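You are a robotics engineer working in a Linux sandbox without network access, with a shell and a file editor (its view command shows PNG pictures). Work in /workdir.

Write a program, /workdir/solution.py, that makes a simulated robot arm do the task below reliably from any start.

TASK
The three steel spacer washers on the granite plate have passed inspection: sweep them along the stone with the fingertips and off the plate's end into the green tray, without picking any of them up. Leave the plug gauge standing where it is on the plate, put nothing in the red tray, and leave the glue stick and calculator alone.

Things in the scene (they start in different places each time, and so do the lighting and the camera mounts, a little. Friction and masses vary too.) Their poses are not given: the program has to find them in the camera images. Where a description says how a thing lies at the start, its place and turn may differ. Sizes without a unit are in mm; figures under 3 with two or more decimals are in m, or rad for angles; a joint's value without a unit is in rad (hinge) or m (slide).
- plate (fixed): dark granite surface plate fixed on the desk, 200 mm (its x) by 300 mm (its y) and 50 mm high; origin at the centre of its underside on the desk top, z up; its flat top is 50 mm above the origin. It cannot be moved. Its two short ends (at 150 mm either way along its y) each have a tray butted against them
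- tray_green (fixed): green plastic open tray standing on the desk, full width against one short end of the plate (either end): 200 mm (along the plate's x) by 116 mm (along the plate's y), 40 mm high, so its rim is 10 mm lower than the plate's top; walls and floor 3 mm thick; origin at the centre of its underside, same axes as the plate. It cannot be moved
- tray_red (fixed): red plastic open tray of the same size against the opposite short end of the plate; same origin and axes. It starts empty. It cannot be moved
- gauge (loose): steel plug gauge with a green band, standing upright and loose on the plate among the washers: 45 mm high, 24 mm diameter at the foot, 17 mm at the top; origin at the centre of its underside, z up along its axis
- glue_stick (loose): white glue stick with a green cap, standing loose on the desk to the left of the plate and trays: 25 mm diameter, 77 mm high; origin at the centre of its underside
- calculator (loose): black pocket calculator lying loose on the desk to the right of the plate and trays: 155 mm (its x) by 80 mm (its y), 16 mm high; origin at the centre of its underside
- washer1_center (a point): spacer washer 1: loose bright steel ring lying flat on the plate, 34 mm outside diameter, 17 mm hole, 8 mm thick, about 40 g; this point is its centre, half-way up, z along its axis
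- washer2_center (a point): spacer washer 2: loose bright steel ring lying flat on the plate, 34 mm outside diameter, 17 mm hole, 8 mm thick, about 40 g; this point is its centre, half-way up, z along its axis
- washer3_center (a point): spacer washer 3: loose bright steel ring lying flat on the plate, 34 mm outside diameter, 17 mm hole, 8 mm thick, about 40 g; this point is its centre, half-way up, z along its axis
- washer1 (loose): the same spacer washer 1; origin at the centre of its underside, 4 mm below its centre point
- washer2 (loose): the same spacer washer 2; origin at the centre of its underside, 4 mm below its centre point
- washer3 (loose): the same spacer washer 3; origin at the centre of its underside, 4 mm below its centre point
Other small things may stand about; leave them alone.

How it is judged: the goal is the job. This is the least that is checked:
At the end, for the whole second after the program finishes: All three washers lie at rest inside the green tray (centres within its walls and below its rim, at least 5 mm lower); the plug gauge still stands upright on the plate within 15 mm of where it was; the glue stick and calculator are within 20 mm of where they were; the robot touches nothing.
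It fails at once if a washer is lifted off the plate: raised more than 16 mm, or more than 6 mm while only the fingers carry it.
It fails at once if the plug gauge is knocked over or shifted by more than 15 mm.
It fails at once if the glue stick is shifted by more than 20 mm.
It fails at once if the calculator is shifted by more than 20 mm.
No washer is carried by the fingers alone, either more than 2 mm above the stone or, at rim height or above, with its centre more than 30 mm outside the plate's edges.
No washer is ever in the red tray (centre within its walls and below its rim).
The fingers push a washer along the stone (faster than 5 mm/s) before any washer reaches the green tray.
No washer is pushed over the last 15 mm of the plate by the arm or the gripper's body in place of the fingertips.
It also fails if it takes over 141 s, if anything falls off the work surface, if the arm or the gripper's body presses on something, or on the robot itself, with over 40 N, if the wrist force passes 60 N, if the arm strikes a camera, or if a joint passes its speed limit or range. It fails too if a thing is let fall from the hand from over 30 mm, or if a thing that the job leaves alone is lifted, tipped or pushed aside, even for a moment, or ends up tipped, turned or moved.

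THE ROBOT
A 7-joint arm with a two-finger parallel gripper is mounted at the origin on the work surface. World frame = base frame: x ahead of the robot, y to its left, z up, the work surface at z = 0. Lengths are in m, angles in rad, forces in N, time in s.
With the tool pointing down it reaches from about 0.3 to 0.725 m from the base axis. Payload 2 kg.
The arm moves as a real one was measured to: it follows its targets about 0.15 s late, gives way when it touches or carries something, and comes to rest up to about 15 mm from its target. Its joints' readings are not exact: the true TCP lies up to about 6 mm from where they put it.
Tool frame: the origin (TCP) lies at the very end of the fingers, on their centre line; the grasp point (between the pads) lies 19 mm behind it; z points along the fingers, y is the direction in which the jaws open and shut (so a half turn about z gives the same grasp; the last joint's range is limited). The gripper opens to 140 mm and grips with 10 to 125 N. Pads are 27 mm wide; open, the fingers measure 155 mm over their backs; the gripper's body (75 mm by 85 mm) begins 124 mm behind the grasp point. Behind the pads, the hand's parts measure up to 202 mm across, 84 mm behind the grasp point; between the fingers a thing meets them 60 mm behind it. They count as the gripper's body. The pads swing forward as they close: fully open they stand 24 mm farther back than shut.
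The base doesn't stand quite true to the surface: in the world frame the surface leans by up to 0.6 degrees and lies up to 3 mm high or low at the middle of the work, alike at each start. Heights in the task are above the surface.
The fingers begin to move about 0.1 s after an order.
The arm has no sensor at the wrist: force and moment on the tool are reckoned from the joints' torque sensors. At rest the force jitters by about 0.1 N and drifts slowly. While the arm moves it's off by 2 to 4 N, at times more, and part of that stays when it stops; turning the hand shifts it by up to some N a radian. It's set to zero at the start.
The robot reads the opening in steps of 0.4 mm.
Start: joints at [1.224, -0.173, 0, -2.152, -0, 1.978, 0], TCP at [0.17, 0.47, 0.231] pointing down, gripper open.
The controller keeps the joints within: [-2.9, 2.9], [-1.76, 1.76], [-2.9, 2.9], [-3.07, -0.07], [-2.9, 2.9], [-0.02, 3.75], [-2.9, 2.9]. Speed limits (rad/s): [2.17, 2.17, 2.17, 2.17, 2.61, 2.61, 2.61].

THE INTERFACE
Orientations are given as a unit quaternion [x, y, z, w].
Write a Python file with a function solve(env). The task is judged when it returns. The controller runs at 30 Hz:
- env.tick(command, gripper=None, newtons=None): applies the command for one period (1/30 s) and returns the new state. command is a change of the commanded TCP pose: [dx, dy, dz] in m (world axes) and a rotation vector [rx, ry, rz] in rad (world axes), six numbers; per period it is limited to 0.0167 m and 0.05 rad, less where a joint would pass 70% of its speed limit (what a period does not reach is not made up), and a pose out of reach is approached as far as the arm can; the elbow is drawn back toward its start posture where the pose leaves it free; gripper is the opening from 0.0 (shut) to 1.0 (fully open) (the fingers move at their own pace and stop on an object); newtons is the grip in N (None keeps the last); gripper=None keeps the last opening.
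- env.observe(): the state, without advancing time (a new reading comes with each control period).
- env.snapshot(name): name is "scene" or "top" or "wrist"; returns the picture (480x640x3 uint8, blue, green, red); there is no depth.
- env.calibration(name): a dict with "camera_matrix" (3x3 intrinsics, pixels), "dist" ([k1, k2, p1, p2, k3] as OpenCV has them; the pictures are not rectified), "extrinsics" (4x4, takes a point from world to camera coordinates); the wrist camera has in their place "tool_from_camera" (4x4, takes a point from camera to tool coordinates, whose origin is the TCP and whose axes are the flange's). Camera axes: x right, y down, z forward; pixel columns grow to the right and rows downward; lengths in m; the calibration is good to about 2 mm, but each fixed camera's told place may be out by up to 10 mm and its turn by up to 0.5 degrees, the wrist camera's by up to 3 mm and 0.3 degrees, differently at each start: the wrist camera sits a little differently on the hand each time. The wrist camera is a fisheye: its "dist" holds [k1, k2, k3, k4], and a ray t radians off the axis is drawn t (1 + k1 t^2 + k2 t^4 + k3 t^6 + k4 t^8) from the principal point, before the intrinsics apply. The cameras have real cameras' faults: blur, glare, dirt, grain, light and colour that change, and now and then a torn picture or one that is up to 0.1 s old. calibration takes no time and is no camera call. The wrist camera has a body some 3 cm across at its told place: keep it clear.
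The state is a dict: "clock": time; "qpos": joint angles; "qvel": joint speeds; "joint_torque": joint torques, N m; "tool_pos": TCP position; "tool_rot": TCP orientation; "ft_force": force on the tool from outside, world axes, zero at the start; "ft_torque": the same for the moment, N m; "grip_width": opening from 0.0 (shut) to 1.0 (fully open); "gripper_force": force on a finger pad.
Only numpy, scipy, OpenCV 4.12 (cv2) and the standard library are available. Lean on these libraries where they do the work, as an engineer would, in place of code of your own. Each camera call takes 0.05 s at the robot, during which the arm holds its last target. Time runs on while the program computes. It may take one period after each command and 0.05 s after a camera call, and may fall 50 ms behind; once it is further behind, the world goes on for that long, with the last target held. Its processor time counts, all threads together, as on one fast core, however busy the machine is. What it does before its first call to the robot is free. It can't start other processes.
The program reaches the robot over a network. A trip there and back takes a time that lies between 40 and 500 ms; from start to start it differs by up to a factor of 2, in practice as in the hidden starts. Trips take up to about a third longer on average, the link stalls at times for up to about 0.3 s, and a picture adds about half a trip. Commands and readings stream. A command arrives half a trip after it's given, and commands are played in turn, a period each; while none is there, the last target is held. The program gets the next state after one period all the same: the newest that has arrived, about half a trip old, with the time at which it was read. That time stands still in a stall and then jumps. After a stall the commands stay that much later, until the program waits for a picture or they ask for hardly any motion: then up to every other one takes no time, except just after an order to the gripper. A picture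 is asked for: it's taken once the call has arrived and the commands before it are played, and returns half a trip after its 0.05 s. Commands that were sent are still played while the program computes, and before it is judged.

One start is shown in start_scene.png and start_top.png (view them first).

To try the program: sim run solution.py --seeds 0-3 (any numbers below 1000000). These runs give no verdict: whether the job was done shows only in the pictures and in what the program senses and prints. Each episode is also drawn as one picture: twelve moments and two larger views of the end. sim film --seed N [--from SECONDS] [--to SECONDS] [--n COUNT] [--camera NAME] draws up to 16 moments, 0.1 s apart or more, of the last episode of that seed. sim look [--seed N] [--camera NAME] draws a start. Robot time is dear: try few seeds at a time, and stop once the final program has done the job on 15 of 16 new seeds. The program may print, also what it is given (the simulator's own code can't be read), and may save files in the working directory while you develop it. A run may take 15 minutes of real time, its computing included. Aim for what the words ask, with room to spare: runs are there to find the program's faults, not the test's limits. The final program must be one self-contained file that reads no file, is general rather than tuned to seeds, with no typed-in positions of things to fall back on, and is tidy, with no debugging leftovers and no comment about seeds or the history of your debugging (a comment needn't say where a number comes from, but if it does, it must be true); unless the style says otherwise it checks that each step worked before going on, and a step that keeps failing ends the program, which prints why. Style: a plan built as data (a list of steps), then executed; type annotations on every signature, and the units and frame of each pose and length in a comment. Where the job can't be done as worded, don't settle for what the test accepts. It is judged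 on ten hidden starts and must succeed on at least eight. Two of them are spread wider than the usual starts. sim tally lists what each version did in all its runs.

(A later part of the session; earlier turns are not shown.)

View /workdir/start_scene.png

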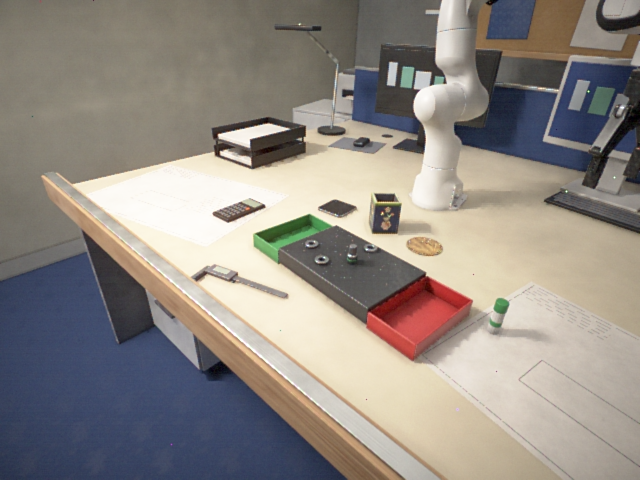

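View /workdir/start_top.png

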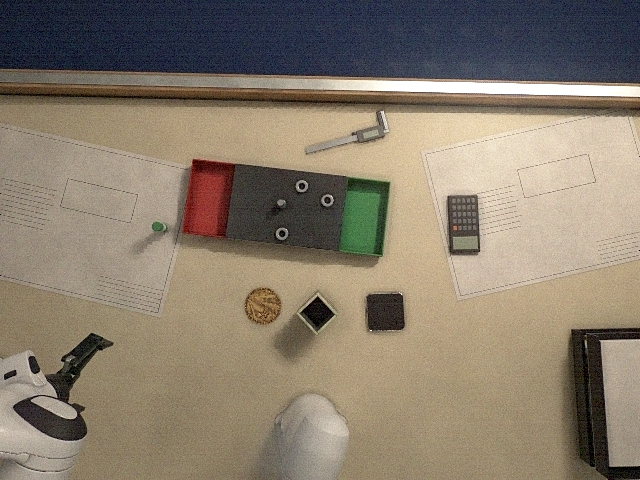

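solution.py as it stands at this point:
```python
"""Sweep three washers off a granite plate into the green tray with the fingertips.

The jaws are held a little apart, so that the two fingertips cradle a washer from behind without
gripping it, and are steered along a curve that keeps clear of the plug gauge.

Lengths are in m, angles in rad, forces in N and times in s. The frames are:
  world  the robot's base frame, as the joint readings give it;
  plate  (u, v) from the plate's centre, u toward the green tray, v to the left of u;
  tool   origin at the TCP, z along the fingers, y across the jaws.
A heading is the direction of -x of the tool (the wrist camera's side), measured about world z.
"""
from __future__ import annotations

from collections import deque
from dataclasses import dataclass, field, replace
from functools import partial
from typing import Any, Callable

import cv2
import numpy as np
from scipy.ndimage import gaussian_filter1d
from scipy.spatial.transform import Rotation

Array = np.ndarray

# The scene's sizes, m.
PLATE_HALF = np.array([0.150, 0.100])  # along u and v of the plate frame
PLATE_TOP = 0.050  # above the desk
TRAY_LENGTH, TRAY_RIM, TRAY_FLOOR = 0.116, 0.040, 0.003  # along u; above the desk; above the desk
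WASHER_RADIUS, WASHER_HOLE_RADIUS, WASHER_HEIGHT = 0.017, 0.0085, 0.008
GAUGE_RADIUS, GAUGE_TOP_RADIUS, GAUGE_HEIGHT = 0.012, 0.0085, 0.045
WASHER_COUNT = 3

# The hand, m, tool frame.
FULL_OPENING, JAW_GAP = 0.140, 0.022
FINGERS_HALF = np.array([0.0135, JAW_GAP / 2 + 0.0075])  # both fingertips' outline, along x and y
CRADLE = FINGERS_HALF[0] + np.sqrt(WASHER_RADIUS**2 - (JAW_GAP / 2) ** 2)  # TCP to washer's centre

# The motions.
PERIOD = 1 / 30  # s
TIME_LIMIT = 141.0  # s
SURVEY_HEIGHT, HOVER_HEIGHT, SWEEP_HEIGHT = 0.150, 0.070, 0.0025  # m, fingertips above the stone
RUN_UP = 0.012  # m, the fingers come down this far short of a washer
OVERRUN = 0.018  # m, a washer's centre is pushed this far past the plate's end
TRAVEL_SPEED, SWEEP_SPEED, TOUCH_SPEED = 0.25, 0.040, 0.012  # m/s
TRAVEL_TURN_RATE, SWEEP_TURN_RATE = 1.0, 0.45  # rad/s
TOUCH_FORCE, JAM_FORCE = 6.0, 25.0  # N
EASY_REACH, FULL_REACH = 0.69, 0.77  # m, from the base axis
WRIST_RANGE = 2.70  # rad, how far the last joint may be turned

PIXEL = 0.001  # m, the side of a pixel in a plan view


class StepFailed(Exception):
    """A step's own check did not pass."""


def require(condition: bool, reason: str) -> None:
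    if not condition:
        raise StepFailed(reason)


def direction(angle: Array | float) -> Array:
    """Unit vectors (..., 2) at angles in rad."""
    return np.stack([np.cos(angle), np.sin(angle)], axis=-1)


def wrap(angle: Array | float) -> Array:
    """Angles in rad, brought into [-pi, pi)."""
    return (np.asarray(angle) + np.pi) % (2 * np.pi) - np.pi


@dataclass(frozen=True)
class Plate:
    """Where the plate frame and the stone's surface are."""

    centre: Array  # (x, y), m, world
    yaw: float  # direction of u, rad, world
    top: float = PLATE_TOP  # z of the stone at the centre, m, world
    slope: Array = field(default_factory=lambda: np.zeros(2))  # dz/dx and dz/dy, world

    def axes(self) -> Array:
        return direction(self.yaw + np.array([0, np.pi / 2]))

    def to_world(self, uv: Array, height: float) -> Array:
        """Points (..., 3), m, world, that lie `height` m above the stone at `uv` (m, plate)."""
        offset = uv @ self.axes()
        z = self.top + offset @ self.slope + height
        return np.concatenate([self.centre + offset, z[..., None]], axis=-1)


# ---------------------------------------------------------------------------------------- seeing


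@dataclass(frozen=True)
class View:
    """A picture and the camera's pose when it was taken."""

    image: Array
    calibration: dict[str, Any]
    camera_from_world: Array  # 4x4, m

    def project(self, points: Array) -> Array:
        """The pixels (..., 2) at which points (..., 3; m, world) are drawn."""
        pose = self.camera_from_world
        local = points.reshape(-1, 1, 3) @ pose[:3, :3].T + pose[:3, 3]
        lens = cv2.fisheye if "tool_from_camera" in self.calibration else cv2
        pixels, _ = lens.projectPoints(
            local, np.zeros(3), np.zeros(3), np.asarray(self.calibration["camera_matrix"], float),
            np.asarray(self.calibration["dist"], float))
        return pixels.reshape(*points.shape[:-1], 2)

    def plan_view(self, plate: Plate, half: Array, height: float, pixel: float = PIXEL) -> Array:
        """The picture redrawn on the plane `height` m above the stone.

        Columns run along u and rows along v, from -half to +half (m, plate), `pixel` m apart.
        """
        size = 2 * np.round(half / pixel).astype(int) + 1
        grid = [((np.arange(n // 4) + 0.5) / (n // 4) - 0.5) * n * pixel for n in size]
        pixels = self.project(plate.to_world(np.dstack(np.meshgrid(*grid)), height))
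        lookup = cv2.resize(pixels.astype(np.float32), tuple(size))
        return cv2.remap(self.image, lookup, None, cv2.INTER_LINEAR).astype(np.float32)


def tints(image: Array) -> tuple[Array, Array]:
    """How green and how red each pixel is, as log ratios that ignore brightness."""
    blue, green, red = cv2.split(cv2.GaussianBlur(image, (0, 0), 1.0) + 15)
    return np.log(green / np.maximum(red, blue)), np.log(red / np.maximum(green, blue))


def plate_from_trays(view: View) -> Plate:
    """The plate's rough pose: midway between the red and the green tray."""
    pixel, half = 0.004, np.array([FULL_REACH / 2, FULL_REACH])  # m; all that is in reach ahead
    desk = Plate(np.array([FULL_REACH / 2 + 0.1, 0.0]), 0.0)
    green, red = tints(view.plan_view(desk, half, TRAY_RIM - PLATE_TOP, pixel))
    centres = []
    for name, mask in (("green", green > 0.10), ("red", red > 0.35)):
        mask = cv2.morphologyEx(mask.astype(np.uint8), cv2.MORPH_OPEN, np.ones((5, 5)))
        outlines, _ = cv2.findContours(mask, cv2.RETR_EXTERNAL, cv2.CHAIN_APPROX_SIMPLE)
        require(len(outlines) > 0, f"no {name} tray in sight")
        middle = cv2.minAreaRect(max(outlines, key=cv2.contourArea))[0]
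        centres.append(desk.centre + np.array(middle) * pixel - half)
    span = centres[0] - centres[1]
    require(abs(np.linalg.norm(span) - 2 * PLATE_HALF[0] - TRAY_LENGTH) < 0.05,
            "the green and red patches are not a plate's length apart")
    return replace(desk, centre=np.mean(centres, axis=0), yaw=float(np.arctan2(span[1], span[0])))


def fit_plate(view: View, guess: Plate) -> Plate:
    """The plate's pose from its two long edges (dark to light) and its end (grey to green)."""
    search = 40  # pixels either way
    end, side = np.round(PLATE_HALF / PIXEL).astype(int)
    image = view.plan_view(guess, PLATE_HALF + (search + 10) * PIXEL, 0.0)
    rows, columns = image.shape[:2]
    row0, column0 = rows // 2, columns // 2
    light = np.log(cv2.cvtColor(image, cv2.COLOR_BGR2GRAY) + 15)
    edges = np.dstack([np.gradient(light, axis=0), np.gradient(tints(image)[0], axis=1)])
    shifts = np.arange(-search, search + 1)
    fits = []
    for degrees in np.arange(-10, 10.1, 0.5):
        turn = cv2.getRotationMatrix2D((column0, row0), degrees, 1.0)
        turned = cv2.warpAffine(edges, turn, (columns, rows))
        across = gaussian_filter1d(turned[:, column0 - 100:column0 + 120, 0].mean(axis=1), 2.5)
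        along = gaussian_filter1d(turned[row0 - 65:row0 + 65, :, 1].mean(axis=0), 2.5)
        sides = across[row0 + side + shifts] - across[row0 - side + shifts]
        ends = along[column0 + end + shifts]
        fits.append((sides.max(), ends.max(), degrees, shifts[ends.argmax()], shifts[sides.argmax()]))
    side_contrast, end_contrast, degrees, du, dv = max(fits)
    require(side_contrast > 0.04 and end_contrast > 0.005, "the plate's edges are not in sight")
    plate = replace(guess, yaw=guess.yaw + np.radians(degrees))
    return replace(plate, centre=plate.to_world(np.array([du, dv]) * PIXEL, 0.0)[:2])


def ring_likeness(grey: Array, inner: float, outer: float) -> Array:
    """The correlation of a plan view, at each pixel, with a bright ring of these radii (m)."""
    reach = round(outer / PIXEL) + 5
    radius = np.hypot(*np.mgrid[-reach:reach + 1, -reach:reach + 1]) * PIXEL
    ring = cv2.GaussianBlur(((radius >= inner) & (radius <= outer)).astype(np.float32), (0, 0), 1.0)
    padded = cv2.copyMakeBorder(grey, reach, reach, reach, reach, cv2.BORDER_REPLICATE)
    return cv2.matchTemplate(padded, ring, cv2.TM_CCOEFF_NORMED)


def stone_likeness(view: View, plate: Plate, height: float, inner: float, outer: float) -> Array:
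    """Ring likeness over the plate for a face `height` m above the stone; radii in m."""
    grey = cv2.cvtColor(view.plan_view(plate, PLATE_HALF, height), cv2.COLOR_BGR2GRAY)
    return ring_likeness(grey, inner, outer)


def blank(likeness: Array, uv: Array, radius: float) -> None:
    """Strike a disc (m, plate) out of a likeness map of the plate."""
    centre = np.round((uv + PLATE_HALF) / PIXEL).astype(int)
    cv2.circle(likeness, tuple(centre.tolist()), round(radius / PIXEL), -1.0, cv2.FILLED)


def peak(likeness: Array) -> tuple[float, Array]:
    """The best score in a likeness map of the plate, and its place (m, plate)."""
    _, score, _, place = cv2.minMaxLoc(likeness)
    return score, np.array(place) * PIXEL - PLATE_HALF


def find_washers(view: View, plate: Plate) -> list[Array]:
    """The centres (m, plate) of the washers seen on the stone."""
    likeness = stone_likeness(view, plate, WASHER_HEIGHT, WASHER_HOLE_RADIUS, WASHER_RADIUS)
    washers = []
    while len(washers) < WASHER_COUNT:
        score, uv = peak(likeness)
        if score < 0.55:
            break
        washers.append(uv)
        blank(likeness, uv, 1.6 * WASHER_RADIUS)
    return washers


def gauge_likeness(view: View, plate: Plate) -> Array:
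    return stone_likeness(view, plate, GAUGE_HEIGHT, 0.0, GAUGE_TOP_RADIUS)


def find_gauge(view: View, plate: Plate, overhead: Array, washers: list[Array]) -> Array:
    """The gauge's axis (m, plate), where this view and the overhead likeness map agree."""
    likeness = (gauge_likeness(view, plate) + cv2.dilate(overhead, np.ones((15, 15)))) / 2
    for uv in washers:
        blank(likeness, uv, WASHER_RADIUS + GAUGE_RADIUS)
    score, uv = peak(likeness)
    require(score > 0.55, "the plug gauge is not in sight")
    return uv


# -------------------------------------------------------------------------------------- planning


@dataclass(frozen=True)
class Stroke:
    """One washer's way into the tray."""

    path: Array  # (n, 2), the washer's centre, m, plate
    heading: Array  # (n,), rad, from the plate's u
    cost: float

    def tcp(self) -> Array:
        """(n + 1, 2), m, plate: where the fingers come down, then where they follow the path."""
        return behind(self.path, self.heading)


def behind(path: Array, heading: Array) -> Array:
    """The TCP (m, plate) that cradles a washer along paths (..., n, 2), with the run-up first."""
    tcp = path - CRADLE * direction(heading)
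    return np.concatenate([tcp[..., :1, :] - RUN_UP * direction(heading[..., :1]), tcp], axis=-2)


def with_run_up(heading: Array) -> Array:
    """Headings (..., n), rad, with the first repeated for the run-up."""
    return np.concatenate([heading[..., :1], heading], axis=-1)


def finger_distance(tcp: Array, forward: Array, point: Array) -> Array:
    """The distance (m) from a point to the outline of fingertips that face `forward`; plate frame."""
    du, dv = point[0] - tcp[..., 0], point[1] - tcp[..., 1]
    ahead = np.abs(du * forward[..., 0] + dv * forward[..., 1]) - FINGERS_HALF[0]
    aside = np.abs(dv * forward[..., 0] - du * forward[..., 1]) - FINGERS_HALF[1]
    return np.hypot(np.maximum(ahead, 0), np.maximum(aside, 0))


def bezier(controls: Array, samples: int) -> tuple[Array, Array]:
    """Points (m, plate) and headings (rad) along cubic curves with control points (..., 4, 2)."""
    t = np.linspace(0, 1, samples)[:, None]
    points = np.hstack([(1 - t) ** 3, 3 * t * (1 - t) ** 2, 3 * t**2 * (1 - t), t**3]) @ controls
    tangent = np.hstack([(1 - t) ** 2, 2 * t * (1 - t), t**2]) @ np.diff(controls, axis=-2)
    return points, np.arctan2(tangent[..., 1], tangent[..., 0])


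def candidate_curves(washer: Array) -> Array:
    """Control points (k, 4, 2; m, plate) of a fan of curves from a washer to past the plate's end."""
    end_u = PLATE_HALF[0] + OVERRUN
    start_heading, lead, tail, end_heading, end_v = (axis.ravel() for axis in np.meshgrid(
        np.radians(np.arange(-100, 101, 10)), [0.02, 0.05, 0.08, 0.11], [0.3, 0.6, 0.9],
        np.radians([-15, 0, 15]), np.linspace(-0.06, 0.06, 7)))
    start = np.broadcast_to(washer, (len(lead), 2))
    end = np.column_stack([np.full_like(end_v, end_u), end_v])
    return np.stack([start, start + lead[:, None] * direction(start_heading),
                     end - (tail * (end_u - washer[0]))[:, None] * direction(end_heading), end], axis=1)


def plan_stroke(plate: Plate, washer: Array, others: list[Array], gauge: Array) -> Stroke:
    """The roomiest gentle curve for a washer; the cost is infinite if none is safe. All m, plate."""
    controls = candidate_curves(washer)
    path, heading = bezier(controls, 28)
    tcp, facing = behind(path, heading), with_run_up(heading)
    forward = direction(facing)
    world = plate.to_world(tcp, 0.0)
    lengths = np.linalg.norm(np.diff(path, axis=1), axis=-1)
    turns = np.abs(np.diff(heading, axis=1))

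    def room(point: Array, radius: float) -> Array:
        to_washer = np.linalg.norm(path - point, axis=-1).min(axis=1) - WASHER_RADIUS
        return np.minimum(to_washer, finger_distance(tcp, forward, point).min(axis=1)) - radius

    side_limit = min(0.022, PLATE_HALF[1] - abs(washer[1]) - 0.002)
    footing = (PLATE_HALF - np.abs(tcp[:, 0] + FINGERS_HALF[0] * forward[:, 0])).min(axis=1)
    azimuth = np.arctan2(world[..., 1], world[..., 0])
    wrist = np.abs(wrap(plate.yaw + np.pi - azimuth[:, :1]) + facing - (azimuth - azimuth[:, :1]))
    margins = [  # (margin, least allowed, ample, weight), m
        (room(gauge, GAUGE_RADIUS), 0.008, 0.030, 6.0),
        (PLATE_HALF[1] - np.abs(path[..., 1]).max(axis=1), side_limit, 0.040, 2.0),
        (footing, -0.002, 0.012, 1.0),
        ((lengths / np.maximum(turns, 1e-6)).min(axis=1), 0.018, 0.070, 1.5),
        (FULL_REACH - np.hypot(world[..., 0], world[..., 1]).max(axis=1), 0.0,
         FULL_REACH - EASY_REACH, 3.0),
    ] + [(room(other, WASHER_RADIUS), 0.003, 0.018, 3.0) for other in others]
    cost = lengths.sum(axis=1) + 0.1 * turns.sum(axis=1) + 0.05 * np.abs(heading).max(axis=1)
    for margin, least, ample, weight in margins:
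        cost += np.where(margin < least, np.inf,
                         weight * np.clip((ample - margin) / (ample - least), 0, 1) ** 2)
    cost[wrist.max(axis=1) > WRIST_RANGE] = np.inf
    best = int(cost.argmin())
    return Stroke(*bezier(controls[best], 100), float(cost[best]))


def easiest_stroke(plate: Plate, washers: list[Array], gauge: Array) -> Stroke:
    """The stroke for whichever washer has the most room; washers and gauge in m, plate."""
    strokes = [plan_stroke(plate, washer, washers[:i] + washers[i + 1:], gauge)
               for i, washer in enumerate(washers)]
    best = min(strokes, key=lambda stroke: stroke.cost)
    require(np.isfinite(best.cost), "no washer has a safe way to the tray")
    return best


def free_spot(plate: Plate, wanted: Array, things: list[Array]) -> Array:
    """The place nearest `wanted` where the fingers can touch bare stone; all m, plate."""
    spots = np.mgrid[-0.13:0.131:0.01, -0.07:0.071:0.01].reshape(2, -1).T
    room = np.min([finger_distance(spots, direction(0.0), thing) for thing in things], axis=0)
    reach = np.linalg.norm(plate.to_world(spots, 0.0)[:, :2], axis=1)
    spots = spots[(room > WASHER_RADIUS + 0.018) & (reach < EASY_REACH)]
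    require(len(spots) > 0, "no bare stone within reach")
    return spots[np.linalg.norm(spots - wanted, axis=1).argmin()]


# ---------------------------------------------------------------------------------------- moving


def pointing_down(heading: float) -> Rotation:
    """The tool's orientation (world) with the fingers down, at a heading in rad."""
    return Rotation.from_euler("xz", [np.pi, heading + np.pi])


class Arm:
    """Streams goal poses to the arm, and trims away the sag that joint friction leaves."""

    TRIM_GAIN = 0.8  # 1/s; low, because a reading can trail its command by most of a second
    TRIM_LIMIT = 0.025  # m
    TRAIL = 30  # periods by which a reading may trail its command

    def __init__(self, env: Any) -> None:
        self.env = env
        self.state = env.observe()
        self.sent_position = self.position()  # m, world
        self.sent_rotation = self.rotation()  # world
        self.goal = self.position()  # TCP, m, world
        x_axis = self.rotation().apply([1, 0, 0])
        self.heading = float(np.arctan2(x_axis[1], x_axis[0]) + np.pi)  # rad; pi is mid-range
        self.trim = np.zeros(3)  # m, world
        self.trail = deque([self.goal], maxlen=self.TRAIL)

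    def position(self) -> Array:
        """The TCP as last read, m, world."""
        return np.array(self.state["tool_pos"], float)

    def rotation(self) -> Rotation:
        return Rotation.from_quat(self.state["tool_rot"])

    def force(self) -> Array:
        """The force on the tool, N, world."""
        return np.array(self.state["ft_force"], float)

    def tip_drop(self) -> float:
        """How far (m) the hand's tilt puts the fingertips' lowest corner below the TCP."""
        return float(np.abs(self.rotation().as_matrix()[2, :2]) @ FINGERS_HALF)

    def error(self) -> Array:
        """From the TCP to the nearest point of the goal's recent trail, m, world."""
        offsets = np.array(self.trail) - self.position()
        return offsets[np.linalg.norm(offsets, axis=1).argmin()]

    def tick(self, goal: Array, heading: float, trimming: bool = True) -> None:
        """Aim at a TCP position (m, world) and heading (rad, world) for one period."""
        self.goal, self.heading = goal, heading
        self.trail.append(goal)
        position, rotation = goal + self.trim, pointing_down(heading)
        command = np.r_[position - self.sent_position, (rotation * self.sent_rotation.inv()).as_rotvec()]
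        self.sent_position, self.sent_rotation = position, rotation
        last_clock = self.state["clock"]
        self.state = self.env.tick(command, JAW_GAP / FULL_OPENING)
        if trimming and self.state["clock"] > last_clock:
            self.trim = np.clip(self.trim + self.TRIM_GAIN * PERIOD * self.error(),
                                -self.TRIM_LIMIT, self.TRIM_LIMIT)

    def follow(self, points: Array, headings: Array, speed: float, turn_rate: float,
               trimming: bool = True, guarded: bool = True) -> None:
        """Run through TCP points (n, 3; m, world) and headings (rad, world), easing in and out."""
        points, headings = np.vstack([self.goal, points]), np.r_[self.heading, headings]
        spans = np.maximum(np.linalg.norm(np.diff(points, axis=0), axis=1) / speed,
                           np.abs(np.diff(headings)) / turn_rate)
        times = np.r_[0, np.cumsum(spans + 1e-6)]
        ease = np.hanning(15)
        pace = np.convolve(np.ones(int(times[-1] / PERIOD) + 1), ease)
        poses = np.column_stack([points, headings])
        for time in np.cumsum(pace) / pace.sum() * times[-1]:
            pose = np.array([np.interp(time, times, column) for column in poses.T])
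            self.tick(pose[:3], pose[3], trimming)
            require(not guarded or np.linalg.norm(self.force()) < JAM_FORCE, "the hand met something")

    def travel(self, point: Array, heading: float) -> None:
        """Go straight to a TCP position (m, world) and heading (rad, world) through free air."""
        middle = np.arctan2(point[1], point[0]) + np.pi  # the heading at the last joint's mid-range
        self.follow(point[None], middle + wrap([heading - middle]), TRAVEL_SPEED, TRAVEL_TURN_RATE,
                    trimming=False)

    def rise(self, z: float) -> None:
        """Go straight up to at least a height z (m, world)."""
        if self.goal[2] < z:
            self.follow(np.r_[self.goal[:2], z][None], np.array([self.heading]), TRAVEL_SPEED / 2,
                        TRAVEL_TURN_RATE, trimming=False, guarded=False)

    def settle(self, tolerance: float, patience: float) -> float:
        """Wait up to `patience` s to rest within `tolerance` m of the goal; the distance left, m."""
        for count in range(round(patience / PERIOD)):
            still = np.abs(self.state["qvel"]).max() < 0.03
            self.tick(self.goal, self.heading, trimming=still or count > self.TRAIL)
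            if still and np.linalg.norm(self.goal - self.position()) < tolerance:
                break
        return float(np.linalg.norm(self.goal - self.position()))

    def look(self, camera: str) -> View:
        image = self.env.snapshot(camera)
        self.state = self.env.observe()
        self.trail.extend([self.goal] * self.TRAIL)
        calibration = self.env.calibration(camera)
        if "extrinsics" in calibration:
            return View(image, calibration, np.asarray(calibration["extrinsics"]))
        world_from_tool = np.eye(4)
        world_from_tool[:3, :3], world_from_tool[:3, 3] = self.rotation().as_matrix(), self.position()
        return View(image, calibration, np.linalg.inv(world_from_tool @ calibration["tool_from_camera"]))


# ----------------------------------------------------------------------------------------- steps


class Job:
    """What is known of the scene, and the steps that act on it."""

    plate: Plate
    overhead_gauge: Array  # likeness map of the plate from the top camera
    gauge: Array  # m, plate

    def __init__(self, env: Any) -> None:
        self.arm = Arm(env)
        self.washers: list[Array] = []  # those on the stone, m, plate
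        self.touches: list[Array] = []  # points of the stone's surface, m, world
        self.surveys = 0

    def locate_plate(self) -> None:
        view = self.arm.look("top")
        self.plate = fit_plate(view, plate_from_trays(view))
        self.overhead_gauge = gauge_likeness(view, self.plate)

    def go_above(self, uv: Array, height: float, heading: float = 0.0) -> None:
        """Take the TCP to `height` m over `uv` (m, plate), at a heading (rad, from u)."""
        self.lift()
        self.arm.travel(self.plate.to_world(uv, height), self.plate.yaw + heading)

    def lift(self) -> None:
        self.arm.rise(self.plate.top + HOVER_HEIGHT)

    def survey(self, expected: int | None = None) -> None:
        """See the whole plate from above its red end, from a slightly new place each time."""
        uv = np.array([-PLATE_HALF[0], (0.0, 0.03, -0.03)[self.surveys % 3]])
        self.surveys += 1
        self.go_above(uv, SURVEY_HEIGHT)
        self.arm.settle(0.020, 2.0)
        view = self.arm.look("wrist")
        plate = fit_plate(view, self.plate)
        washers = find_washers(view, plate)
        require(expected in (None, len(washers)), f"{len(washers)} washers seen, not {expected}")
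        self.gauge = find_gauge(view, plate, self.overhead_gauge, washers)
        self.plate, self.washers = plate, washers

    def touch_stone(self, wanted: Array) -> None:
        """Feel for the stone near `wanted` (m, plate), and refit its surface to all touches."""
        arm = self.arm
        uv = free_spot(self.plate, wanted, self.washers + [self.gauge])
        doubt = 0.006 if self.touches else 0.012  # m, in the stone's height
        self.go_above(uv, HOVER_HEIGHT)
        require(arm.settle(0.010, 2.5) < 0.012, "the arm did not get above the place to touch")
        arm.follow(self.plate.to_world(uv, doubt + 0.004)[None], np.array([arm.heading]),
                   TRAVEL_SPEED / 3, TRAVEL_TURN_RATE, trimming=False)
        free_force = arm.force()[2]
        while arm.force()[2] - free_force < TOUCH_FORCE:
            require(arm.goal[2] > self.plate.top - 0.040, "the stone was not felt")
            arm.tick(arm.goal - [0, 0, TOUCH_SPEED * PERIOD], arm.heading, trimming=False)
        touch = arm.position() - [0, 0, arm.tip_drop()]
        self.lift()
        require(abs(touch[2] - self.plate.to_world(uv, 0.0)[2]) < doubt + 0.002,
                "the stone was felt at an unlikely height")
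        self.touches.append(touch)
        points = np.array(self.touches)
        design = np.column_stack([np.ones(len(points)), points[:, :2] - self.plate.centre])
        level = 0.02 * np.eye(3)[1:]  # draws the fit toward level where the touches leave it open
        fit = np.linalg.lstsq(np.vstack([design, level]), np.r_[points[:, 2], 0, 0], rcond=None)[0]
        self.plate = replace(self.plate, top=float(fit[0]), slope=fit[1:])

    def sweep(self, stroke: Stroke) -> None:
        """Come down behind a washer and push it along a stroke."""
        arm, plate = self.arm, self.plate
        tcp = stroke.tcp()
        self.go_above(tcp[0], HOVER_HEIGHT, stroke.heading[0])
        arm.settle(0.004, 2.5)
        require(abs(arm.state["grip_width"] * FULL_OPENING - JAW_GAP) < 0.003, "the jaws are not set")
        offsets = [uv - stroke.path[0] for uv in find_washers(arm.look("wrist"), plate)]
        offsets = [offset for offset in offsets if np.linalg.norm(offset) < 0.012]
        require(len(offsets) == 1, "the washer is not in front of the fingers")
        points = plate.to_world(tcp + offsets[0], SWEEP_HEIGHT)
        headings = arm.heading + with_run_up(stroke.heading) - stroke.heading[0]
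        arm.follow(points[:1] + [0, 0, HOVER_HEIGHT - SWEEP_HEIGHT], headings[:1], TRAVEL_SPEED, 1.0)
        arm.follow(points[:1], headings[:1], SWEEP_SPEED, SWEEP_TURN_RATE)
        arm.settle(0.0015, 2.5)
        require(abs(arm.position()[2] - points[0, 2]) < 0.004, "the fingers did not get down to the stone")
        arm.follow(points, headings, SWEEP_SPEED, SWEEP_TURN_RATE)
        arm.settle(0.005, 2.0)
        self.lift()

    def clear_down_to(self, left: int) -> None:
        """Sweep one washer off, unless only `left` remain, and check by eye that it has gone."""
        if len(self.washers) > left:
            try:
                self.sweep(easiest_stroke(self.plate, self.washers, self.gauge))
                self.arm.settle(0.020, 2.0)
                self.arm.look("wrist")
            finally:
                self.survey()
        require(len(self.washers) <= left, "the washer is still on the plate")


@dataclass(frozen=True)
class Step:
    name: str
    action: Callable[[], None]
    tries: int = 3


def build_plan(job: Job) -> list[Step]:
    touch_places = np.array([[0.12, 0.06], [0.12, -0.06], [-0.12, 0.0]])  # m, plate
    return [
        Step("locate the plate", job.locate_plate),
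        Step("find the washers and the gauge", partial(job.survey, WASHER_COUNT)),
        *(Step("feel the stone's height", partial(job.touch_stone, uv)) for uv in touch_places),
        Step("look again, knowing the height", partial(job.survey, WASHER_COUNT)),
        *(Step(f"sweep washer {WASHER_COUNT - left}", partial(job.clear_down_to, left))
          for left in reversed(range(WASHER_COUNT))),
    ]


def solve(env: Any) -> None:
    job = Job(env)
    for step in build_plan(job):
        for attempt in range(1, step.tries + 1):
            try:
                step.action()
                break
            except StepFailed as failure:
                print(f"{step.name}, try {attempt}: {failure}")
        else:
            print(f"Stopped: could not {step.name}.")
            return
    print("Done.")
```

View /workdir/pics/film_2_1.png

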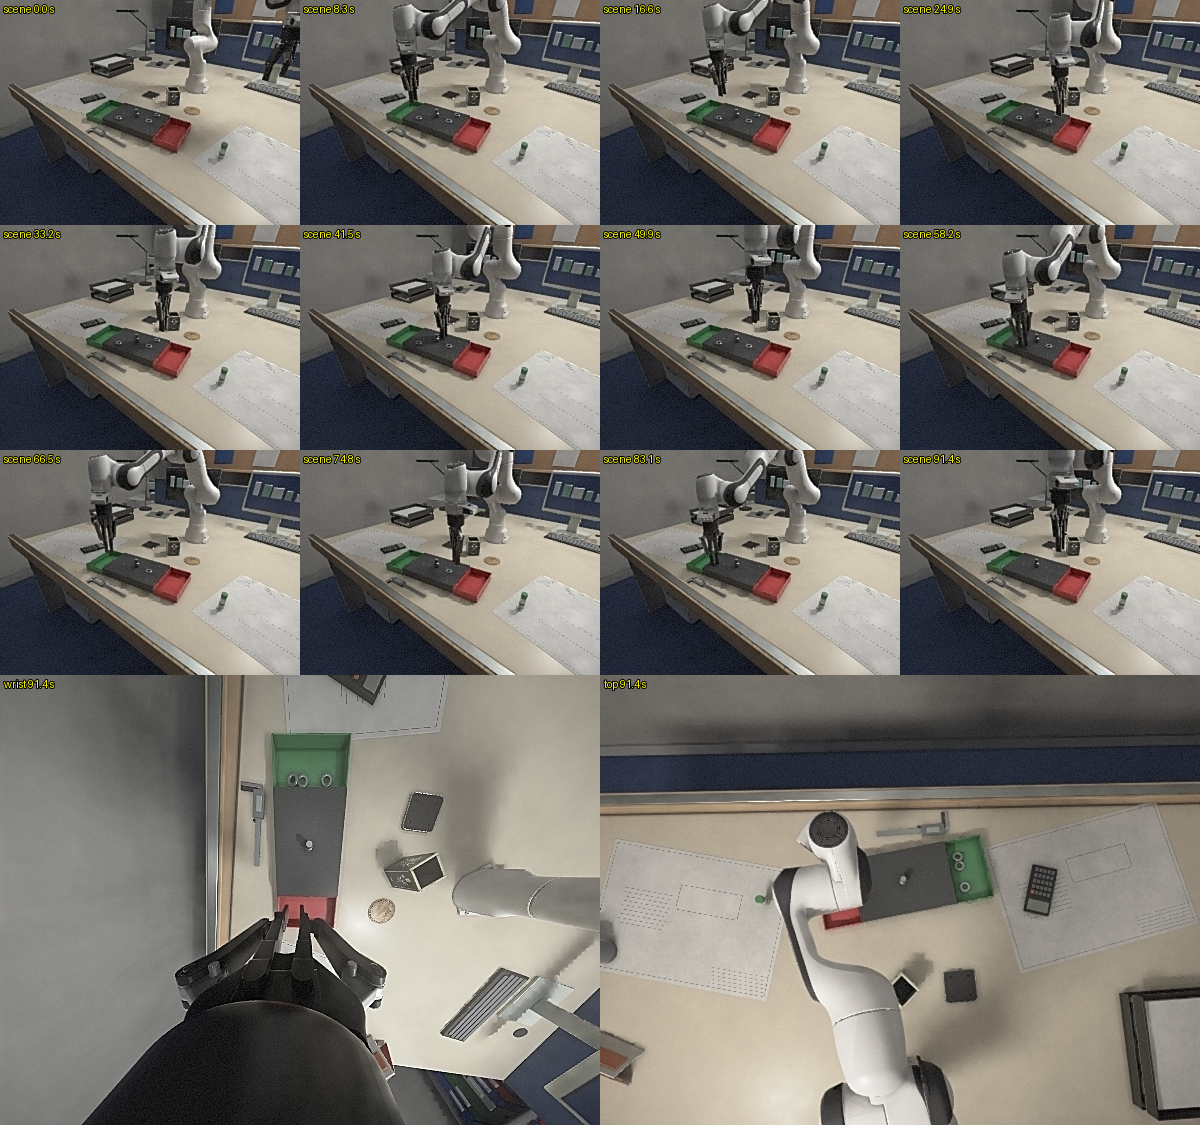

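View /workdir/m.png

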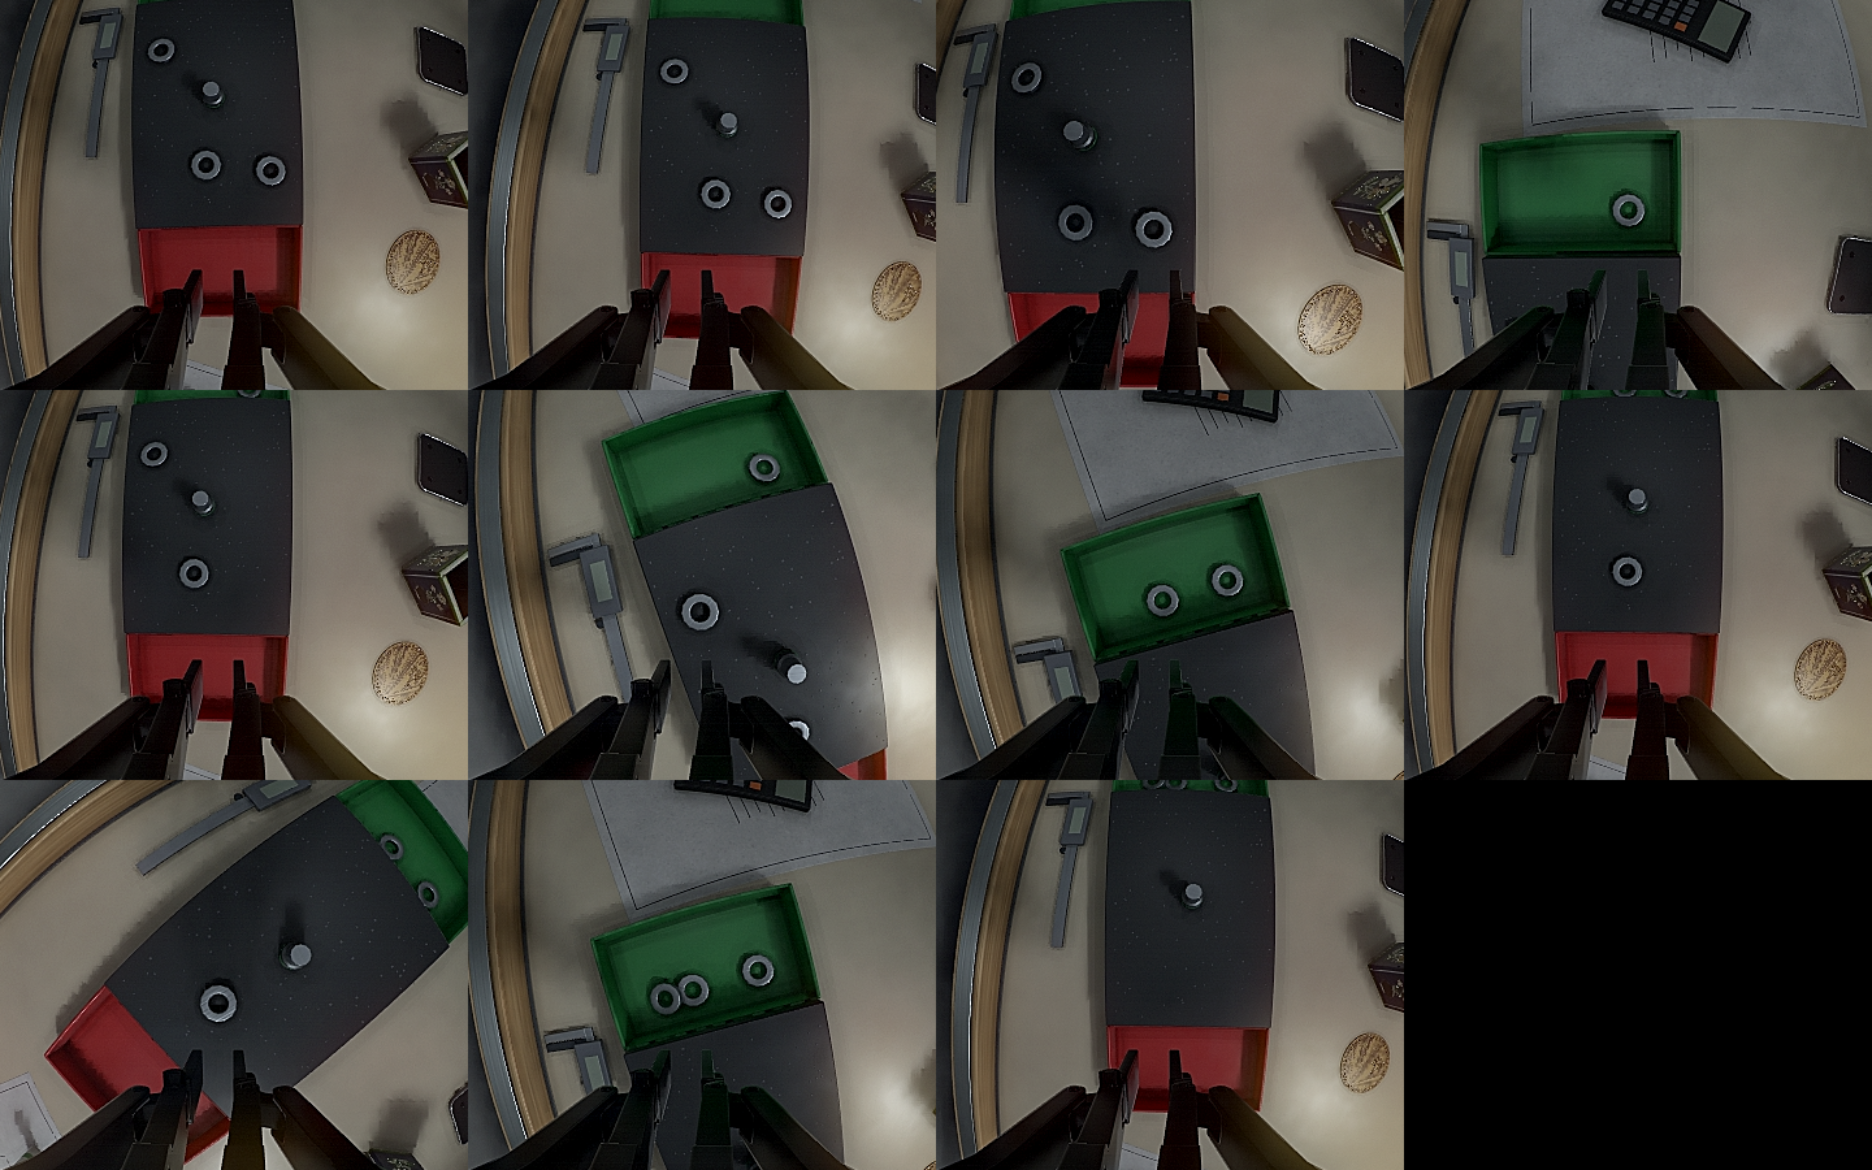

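```bash
cd /workdir; cat > dev/ed1.py <<'E'
s=open('solution.py').read()
def rep(a,b):
    global s
    assert s.count(a)==1,a
    s=s.replace(a,b)
def between(a,b,new):
    global s
    i=s.index(a);j=s.index(b,i) if b else len(s)
    s=s[:i]+new+s[j:]
rep('TIME_LIMIT = 141.0  # s\n','')
rep('''SURVEY_HEIGHT, HOVER_HEIGHT, SWEEP_HEIGHT = 0.150, 0.070, 0.0025  # m, fingertips above the stone
''','''SURVEY_HEIGHT, APPROACH_HEIGHT = 0.150, 0.110  # m, fingertips above the stone
HOVER_HEIGHT, SWEEP_HEIGHT = 0.070, 0.0025  # m, fingertips above the stone
''')
rep('TRAVEL_SPEED, SWEEP_SPEED, TOUCH_SPEED = 0.25, 0.040, 0.012  # m/s','TRAVEL_SPEED, LIFT_SPEED, LOWER_SPEED = 0.25, 0.12, 0.06  # m/s\nSWEEP_SPEED, EDGE_SPEED, TOUCH_SPEED = 0.040, 0.025, 0.012  # m/s')
between('def ring_likeness','def gauge_likeness','''def ring_likeness(picture: Array, inner: float, outer: float) -> Array:
    """The correlation of a plan view, at each pixel, with a bright ring of these radii (m).

    The view's outermost pixels, which may show what lies beyond an edge, are left out.
    """
    reach, border = round(outer / PIXEL) + 5, 3  # pixels
    radius = np.hypot(*np.mgrid[-reach:reach + 1, -reach:reach + 1]) * PIXEL
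    ring = cv2.GaussianBlur(((radius >= inner) & (radius <= outer)).astype(np.float32), (0, 0), 1.0)
    padded = np.pad(picture[border:-border, border:-border], reach + border, "median", stat_length=50)
    return cv2.matchTemplate(padded, ring, cv2.TM_CCOEFF_NORMED)


def grey_stone(view: View, plate: Plate, height: float) -> Array:
    """A grey plan view of the plate, for things whose tops are `height` m above the stone."""
    return cv2.cvtColor(view.plan_view(plate, PLATE_HALF, height), cv2.COLOR_BGR2GRAY)


def half_size(likeness: Array) -> Array:
    """Half the length and half the width (m) of what a likeness map covers."""
    return np.array(likeness.shape[::-1]) // 2 * PIXEL


def blank(likeness: Array, place: Array, radius: float) -> None:
    """Strike a disc (m, from the map's middle) out of a likeness map."""
    centre = np.round((place + half_size(likeness)) / PIXEL).astype(int)
    cv2.circle(likeness, tuple(centre.tolist()), round(radius / PIXEL), -1.0, cv2.FILLED)


def peak(likeness: Array) -> tuple[float, Array]:
    """The best score in a likeness map, and its place (m, from the map's middle)."""
    _, score, _, place = cv2.minMaxLoc(likeness)
    return score, np.array(place) * PIXEL - half_size(likeness)


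def find_rings(picture: Array, least_score: float, spacing: float) -> list[Array]:
    """The washers in a plan view (m, from its middle), at least `spacing` m apart."""
    likeness = ring_likeness(picture, WASHER_HOLE_RADIUS, WASHER_RADIUS)
    rings = []
    while len(rings) < WASHER_COUNT:
        score, place = peak(likeness)
        if score < least_score:
            break
        rings.append(place)
        blank(likeness, place, spacing)
    return rings


def find_washers(view: View, plate: Plate) -> list[Array]:
    """The centres (m, plate) of the washers seen on the stone."""
    return find_rings(grey_stone(view, plate, WASHER_HEIGHT), 0.55, 1.6 * WASHER_RADIUS)


def count_in_tray(view: View, plate: Plate) -> int:
    """How many washers show, as rings that are not green, on the green tray's floor."""
    tray = replace(plate, centre=plate.to_world(TRAY_CENTRE, 0.0)[:2])
    floor = view.plan_view(tray, np.array([TRAY_LENGTH / 2, PLATE_HALF[1]]),
                           TRAY_FLOOR + WASHER_HEIGHT - PLATE_TOP)
    return len(find_rings(-tints(floor)[0], 0.40, WASHER_HOLE_RADIUS))


''')
rep('''    return stone_likeness(view, plate, GAUGE_HEIGHT, 0.0, GAUGE_TOP_RADIUS)''','''    """How much each place on the plate looks like the gauge's round top."""
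    return ring_likeness(grey_stone(view, plate, GAUGE_HEIGHT), 0.0, GAUGE_TOP_RADIUS)''')
rep('WASHER_RADIUS, WASHER_HOLE_RADIUS, WASHER_HEIGHT =','TRAY_CENTRE = np.array([PLATE_HALF[0] + TRAY_LENGTH / 2, 0.0])  # of the green tray, plate frame\nWASHER_RADIUS, WASHER_HOLE_RADIUS, WASHER_HEIGHT =')
rep('- 2 * PLATE_HALF[0] - TRAY_LENGTH) <','- 2 * TRAY_CENTRE[0]) <')
between('    def follow(','    def look(','''    def follow(self, points: Array, headings: Array, speed: Array | float, turn_rate: float,
               trimming: bool = True, guarded: bool = True) -> None:
        """Run through TCP points (n, 3; m, world) and headings (rad, world), easing in and out.

        `speed` (m/s, one in all or one for each point) and `turn_rate` (rad/s) are upper limits.
        """
        points, headings = np.vstack([self.goal, points]), np.r_[self.heading, headings]
        spans = np.maximum(np.linalg.norm(np.diff(points, axis=0), axis=1) / speed,
                           np.abs(np.diff(headings)) / turn_rate)
        times = np.r_[0, np.cumsum(spans + 1e-6)]
        pace = np.convolve(np.ones(int(times[-1] / PERIOD) + 1), np.hanning(15))
        poses = np.column_stack([points, headings])
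        for time in np.cumsum(pace) / pace.sum() * times[-1]:
            pose = np.array([np.interp(time, times, column) for column in poses.T])
            self.tick(pose[:3], pose[3], trimming)
            require(not guarded or np.linalg.norm(self.force()) < JAM_FORCE, "the hand met something")

    def travel(self, point: Array, heading: float) -> None:
        """Go straight to a TCP position (m, world) and heading (rad, world) through free air."""
        middle = np.arctan2(point[1], point[0]) + np.pi  # the heading at the last joint's mid-range
        self.follow(point[None], middle + wrap([heading - middle]), TRAVEL_SPEED, TRAVEL_TURN_RATE,
                    trimming=False)

    def shift(self, point: Array, speed: float, trimming: bool = False, guarded: bool = True) -> None:
        """Go straight to a TCP position (m, world) at `speed` m/s, without turning."""
        self.follow(point[None], np.array([self.heading]), speed, TRAVEL_TURN_RATE, trimming, guarded)

    def rise(self, z: float) -> None:
        """Go straight up to at least a height z (m, world)."""
        if self.goal[2] < z - 0.005:
            self.shift(np.r_[self.goal[:2], z], LIFT_SPEED, guarded=False)

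    def settle(self, tolerance: float, patience: float) -> float:
        """Wait up to `patience` s to rest within `tolerance` m of the goal; the distance left, m."""
        for _ in range(round(patience / PERIOD)):
            self.tick(self.goal, self.heading, trimming=self.at_rest())
            if self.at_rest() and np.linalg.norm(self.goal - self.position()) < tolerance:
                break
        return float(np.linalg.norm(self.goal - self.position()))

    def feel_down(self, lowest: float) -> Array:
        """Creep down, no lower than z = `lowest`, until stopped; where the fingers touch. m, world."""
        free_force = self.force()[2]
        while not (self.force()[2] - free_force > TOUCH_FORCE and self.at_rest()):
            require(self.goal[2] > lowest and self.force()[2] < JAM_FORCE, "the stone was not felt")
            self.tick(self.goal - [0, 0, TOUCH_SPEED * PERIOD], self.heading, trimming=False)
        return self.position() - [0, 0, self.tip_drop()]

''')
rep('''maxlen=self.TRAIL)

''','''maxlen=self.TRAIL)  # recent goals, m, world
        self.readings = deque([self.state], maxlen=5)

''')
rep('''    def tip_drop(''','''    def at_rest(self) -> bool:
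        """Whether the TCP all but stood still over the last few readings."""
        first, last = self.readings[0], self.readings[-1]
        moved = np.linalg.norm(np.subtract(last["tool_pos"], first["tool_pos"]))
        return bool(moved <= self.REST_SPEED * (last["clock"] - first["clock"]))

    def tip_drop(''')
rep("    TRAIL = 30","    REST_SPEED = 0.007  # m/s\n    TRAIL = 30")
between('        last_clock = ','    def follow(','''        self.state = self.env.tick(command, JAW_GAP / FULL_OPENING)
        if self.state["clock"] > self.readings[-1]["clock"]:
            self.readings.append(self.state)
            if trimming:
                self.trim = np.clip(self.trim + self.TRIM_GAIN * PERIOD * self.error(),
                                    -self.TRIM_LIMIT, self.TRIM_LIMIT)

''')
between('    def locate_plate',None,'''    def lift(self) -> None:
        """Raise the fingertips clear of everything on the plate."""
        self.arm.rise(self.plate.top + HOVER_HEIGHT)

    def hover(self, uv: Array, heading: float, tolerance: float) -> None:
        """Hold the TCP within about `tolerance` m over `uv` (m, plate), at a heading (rad, from u).

        Joint friction swings the hand sideways as it starts downward, so it arrives from above.
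        """
        self.lift()
        self.arm.travel(self.plate.to_world(uv, APPROACH_HEIGHT), self.plate.yaw + heading)
        self.arm.shift(self.plate.to_world(uv, HOVER_HEIGHT), LIFT_SPEED)
        require(self.arm.settle(tolerance, 3.0) < 0.010, "the arm did not get to its place")

    def look_from(self, u: float, height: float) -> View:
        """A wrist picture from `height` m over the plate's axis at u (m, plate).

        The place is varied sideways, so that glare or dirt does not hide the same thing twice.
        """
        point = self.plate.to_world(np.array([u, next(self.sidesteps)]), height)
        point[:2] *= min(1.0, EASY_REACH / np.linalg.norm(point[:2]))
        self.lift()
        self.arm.travel(point, self.plate.yaw)
        self.arm.settle(0.015, 2.0)
        return self.arm.look("wrist")

    def locate_plate(self) -> None:
        view = self.arm.look("top")
        self.plate = fit_plate(view, plate_from_trays(view))
        self.overhead_gauge = gauge_likeness(view, self.plate)

    def survey(self, least: int) -> None:
        """See the whole plate from above its red end; at least `least` washers must be on it."""
        view = self.look_from(-PLATE_HALF[0], SURVEY_HEIGHT)
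        plate = fit_plate(view, self.plate)
        washers = find_washers(view, plate)
        require(len(washers) >= least, f"only {len(washers)} of {least} washers are in sight")
        self.gauge = find_gauge(view, plate, self.overhead_gauge, washers)
        self.plate, self.washers = plate, washers

    def touch_stone(self, wanted: Array) -> None:
        """Feel for the stone near `wanted` (m, plate), and refit its surface to all touches."""
        uv = free_spot(self.plate, wanted, self.washers + [self.gauge])
        doubt = 0.008 if self.touches else 0.014  # m, in the stone's height
        expected = self.plate.to_world(uv, 0.0)
        self.hover(uv, 0.0, 0.008)
        self.arm.shift(expected + [0, 0, doubt], LOWER_SPEED)
        touch = self.arm.feel_down(expected[2] - doubt - 0.025)
        self.lift()
        require(abs(touch[2] - expected[2]) < doubt, "the stone was felt at an unlikely height")
        self.touches.append(touch)
        self.plate = fit_surface(self.plate, np.array(self.touches))

    def sweep(self, stroke: Stroke) -> None:
        """Come down behind a washer and push it along a stroke."""
        arm, plate = self.arm, self.plate
        tcp = stroke.tcp()
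        self.hover(tcp[0], stroke.heading[0], 0.004)
        require(abs(arm.state["grip_width"] * FULL_OPENING - JAW_GAP) < 0.003, "the jaws are not set")

        offsets = [uv - stroke.path[0] for uv in find_washers(arm.look("wrist"), plate)]
        offsets = [offset for offset in offsets if np.linalg.norm(offset) < 0.012]
        require(len(offsets) == 1, "the washer is not in front of the fingers")
        points = plate.to_world(tcp + offsets[0], SWEEP_HEIGHT)

        arm.shift(np.r_[points[0, :2], arm.goal[2]], LOWER_SPEED, trimming=True)
        arm.shift(points[0], SWEEP_SPEED, trimming=True)
        require(arm.settle(0.002, 3.0) < 0.006 and arm.position()[2] - points[0, 2] < 0.003,
                "the fingers did not get down behind the washer")

        headings = arm.heading + with_run_up(stroke.heading) - stroke.heading[0]
        speeds = np.where(tcp[:, 0] + CRADLE > PLATE_HALF[0] - 0.010, EDGE_SPEED, SWEEP_SPEED)
        arm.follow(points, headings, speeds, SWEEP_TURN_RATE)
        arm.settle(0.006, 2.0)

    def clear_down_to(self, left: int) -> None:
        """Sweep one washer off, and check by eye that just `left` remain on the plate."""
        if self.washers is None:
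            self.survey(left)
        if len(self.washers) > left:
            stroke = easiest_stroke(self.plate, self.washers, self.gauge)
            self.washers = None
            self.sweep(stroke)
            self.survey(left)
        require(len(self.washers) == left, "the washer is still on the plate")

    def check_tray(self) -> None:
        count = count_in_tray(self.look_from(PLATE_HALF[0] - 0.020, HOVER_HEIGHT + 0.020), self.plate)
        require(count == WASHER_COUNT, f"only {count} washers can be made out in the green tray")


@dataclass(frozen=True)
class Step:
    """One item of the plan; its action raises StepFailed if its check does not pass."""

    name: str
    action: Callable[[], None]
    tries: int = 3


def build_plan(job: Job) -> list[Step]:
    touch_places = np.array([[0.12, 0.06], [0.12, -0.06], [-0.12, 0.0]])  # m, plate
    return [
        Step("locate the plate", job.locate_plate, tries=5),
        Step("find the washers and the gauge", partial(job.survey, WASHER_COUNT), tries=5),
        *(Step("feel the stone's height", partial(job.touch_stone, uv)) for uv in touch_places),
        Step("look again, knowing the height", partial(job.survey, WASHER_COUNT), tries=5),
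        *(Step(f"sweep washer {WASHER_COUNT - left}", partial(job.clear_down_to, left), tries=4)
          for left in reversed(range(WASHER_COUNT))),
        Step("count the washers in the tray", job.check_tray),
    ]


def run(step: Step) -> bool:
    """Try a step until it works or its tries are used up; whether it worked."""
    for attempt in range(1, step.tries + 1):
        try:
            step.action()
            return True
        except StepFailed as failure:
            print(f"{step.name}, try {attempt} of {step.tries}: {failure}")
    return False


def solve(env: Any) -> None:
    job = Job(env)
    for step in build_plan(job):
        if not run(step):
            job.arm.rise(PLATE_TOP + HOVER_HEIGHT)
            print(f"Stopped: could not {step.name}.")
            return
    print("All three washers are in the green tray.")
''')
rep("self.washers: list[Array] = []  # those on the stone, m, plate","self.washers: list[Array] | None = None  # those on the stone, m, plate; None if not known")
rep("self.surveys = 0","self.sidesteps = cycle([0.0, 0.03, -0.03])  # m, along v")
rep("from typing","from itertools import cycle\nfrom typing")
rep('''# ---------------------------------------------------------------------------------------- seeing''','''def fit_surface(plate: Plate, touches: Array) -> Plate:
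    """The plate with its surface laid through touched points (n, 3; m, world)."""
    design = np.column_stack([np.ones(len(touches)), touches[:, :2] - plate.centre])
    level = 0.02 * np.eye(3)[1:]  # draws the fit toward level where the touches leave it open
    fit = np.linalg.lstsq(np.vstack([design, level]), np.r_[touches[:, 2], 0, 0], rcond=None)[0]
    return replace(plate, top=float(fit[0]), slope=fit[1:])


# ---------------------------------------------------------------------------------------- seeing''')
open('solution.py','w').write(s)
E
python3 dev/ed1.py
cat > dev/t2.py <<'E'
import sys;sys.path.insert(0,'.')
from solution import *
rng=np.random.default_rng(int(sys.argv[1]));bad=0;cl=[]
for k in range(120):
    p=Plate(np.array([rng.uniform(.42,.67),rng.uniform(-.19,.19)]),np.radians(rng.choice([-90,90])+rng.uniform(-20,20)))
    g=rng.uniform(-1,1,2)*[.04,.02];W=[]
    while len(W)<3:
        w=rng.uniform(-1,1,2)*[.125,.075]
        if np.linalg.norm(w-g)>.052 and all(np.linalg.norm(w-x)>.055 for x in W):W.append(w)
    for t in np.array([[0.12, 0.06], [0.12, -0.06], [-0.12, 0.0]]):
        try:
            u=free_spot(p,t,W+[g])
            if np.linalg.norm(u-t)>.09: print('far touch',p.centre.round(2),u,t)
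        except StepFailed: print('nospot')
    while W:
        try:s=easiest_stroke(p,W,g)
        except StepFailed:
            print('FAIL',p.centre.round(3),np.degrees(p.yaw).round(),(g*1e3).round(),(np.array(W)*1e3).round().tolist(),np.linalg.norm(p.to_world(np.array(W),0)[:,:2],axis=1).round(3));break
        W=[w for w in W if np.linalg.norm(w-s.path[0])>1e-4]
        cl.append(min(finger_distance(s.tcp(),direction(with_run_up(s.heading)),g).min(),np.linalg.norm(s.path-g,axis=1).min()-.017)-.012)
print(np.percentile(cl,[0,1,3,10,50]).round(3))
E
for i in 1 2 3; do OMP_NUM_THREADS=1 python3 dev/t2.py $i > dev/o$i & done; wait; cat dev/o[123]
python3 - <<'E'
import numpy as np
q=[1.224,-0.1719,0,-2.1512,0,1.9783,0]
a=[0,0,0,.0825,-.0825,0,.088];d=[.333,0,.316,0,.384,0,.107];al=[0,-1,1,1,-1,1,1]
T=np.eye(4)
for i in range(7):
    c,s=np.cos(al[i]*np.pi/2),np.sin(al[i]*np.pi/2);C,S=np.cos(q[i]),np.sin(q[i])
    T=T@np.array([[C,-S,0,a[i]],[S*c,C*c,-s,-s*d[i]],[S*s,C*s,c,c*d[i]],[0,0,0,1]])
L=T[2,3]-.2307;print(T[:3,3],L)
for z in(.05,.12,.16,.2):print(z,np.sqrt(.7194**2-(z+L+.107-.333)**2)+.088)
E
```

```text
far touch [ 0.64 -0.14] [-0.06 -0.07] [-0.12  0.  ]
far touch [ 0.67 -0.17] [-0.03  0.01] [0.12 0.06]
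far touch [ 0.67 -0.17] [-0.03  0.01] [ 0.12 -0.06]
FAIL [ 0.668 -0.174] -73.0 [32.  9.] [[0.0, -41.0], [64.0, -48.0]] [0.656 0.688]
FAIL [ 0.483 -0.148] -78.0 [-21.  14.] [[53.0, -45.0], [108.0, -51.0]] [0.497 0.527]
far touch [0.65 0.11] [ 0.07 -0.05] [0.12 0.06]
far touch [0.65 0.11] [0.06 0.01] [ 0.12 -0.06]
far touch [ 0.64 -0.18] [ 0.04 -0.06] [0.12 0.06]
[0.009 0.021 0.024 0.026 0.032]
FAIL [0.652 0.108] -109.0 [-16. -20.] [[-111.0, 72.0]] [0.78]
far touch [0.63 0.02] [ 0.   -0.06] [ 0.12 -0.06]
far touch [0.62 0.16] [0.03 0.04] [ 0.12 -0.06]
far touch [ 0.66 -0.15] [ 0.05 -0.06] [0.12 0.06]
far touch [0.65 0.15] [0.09 0.03] [ 0.12 -0.06]
far touch [0.54 0.11] [ 0.12 -0.07] [0.12 0.06]
far touch [0.62 0.03] [ 0.   -0.07] [ 0.12 -0.06]
far touch [0.42 0.1 ] [ 0.07 -0.05] [0.12 0.06]
far touch [0.61 0.02] [0.02 0.06] [0.12 0.06]
far touch [0.67 0.08] [0.02 0.  ] [-0.12  0.  ]
[0.017 0.021 0.022 0.026 0.032]
far touch [0.64 0.09] [0.03 0.06] [ 0.12 -0.06]
far touch [0.65 0.14] [0.05 0.  ] [0.12 0.06]
far touch [0.43 0.09] [ 0.03 -0.07] [ 0.12 -0.06]
[0.02  0.023 0.024 0.026 0.032]
[0.17004487 0.47051424 0.47453946] 0.24383945707255425
0.05 0.8041942250982628
0.12 0.7940712740750352
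0.16 0.7850720820031019
0.2 0.7736255034217548
```

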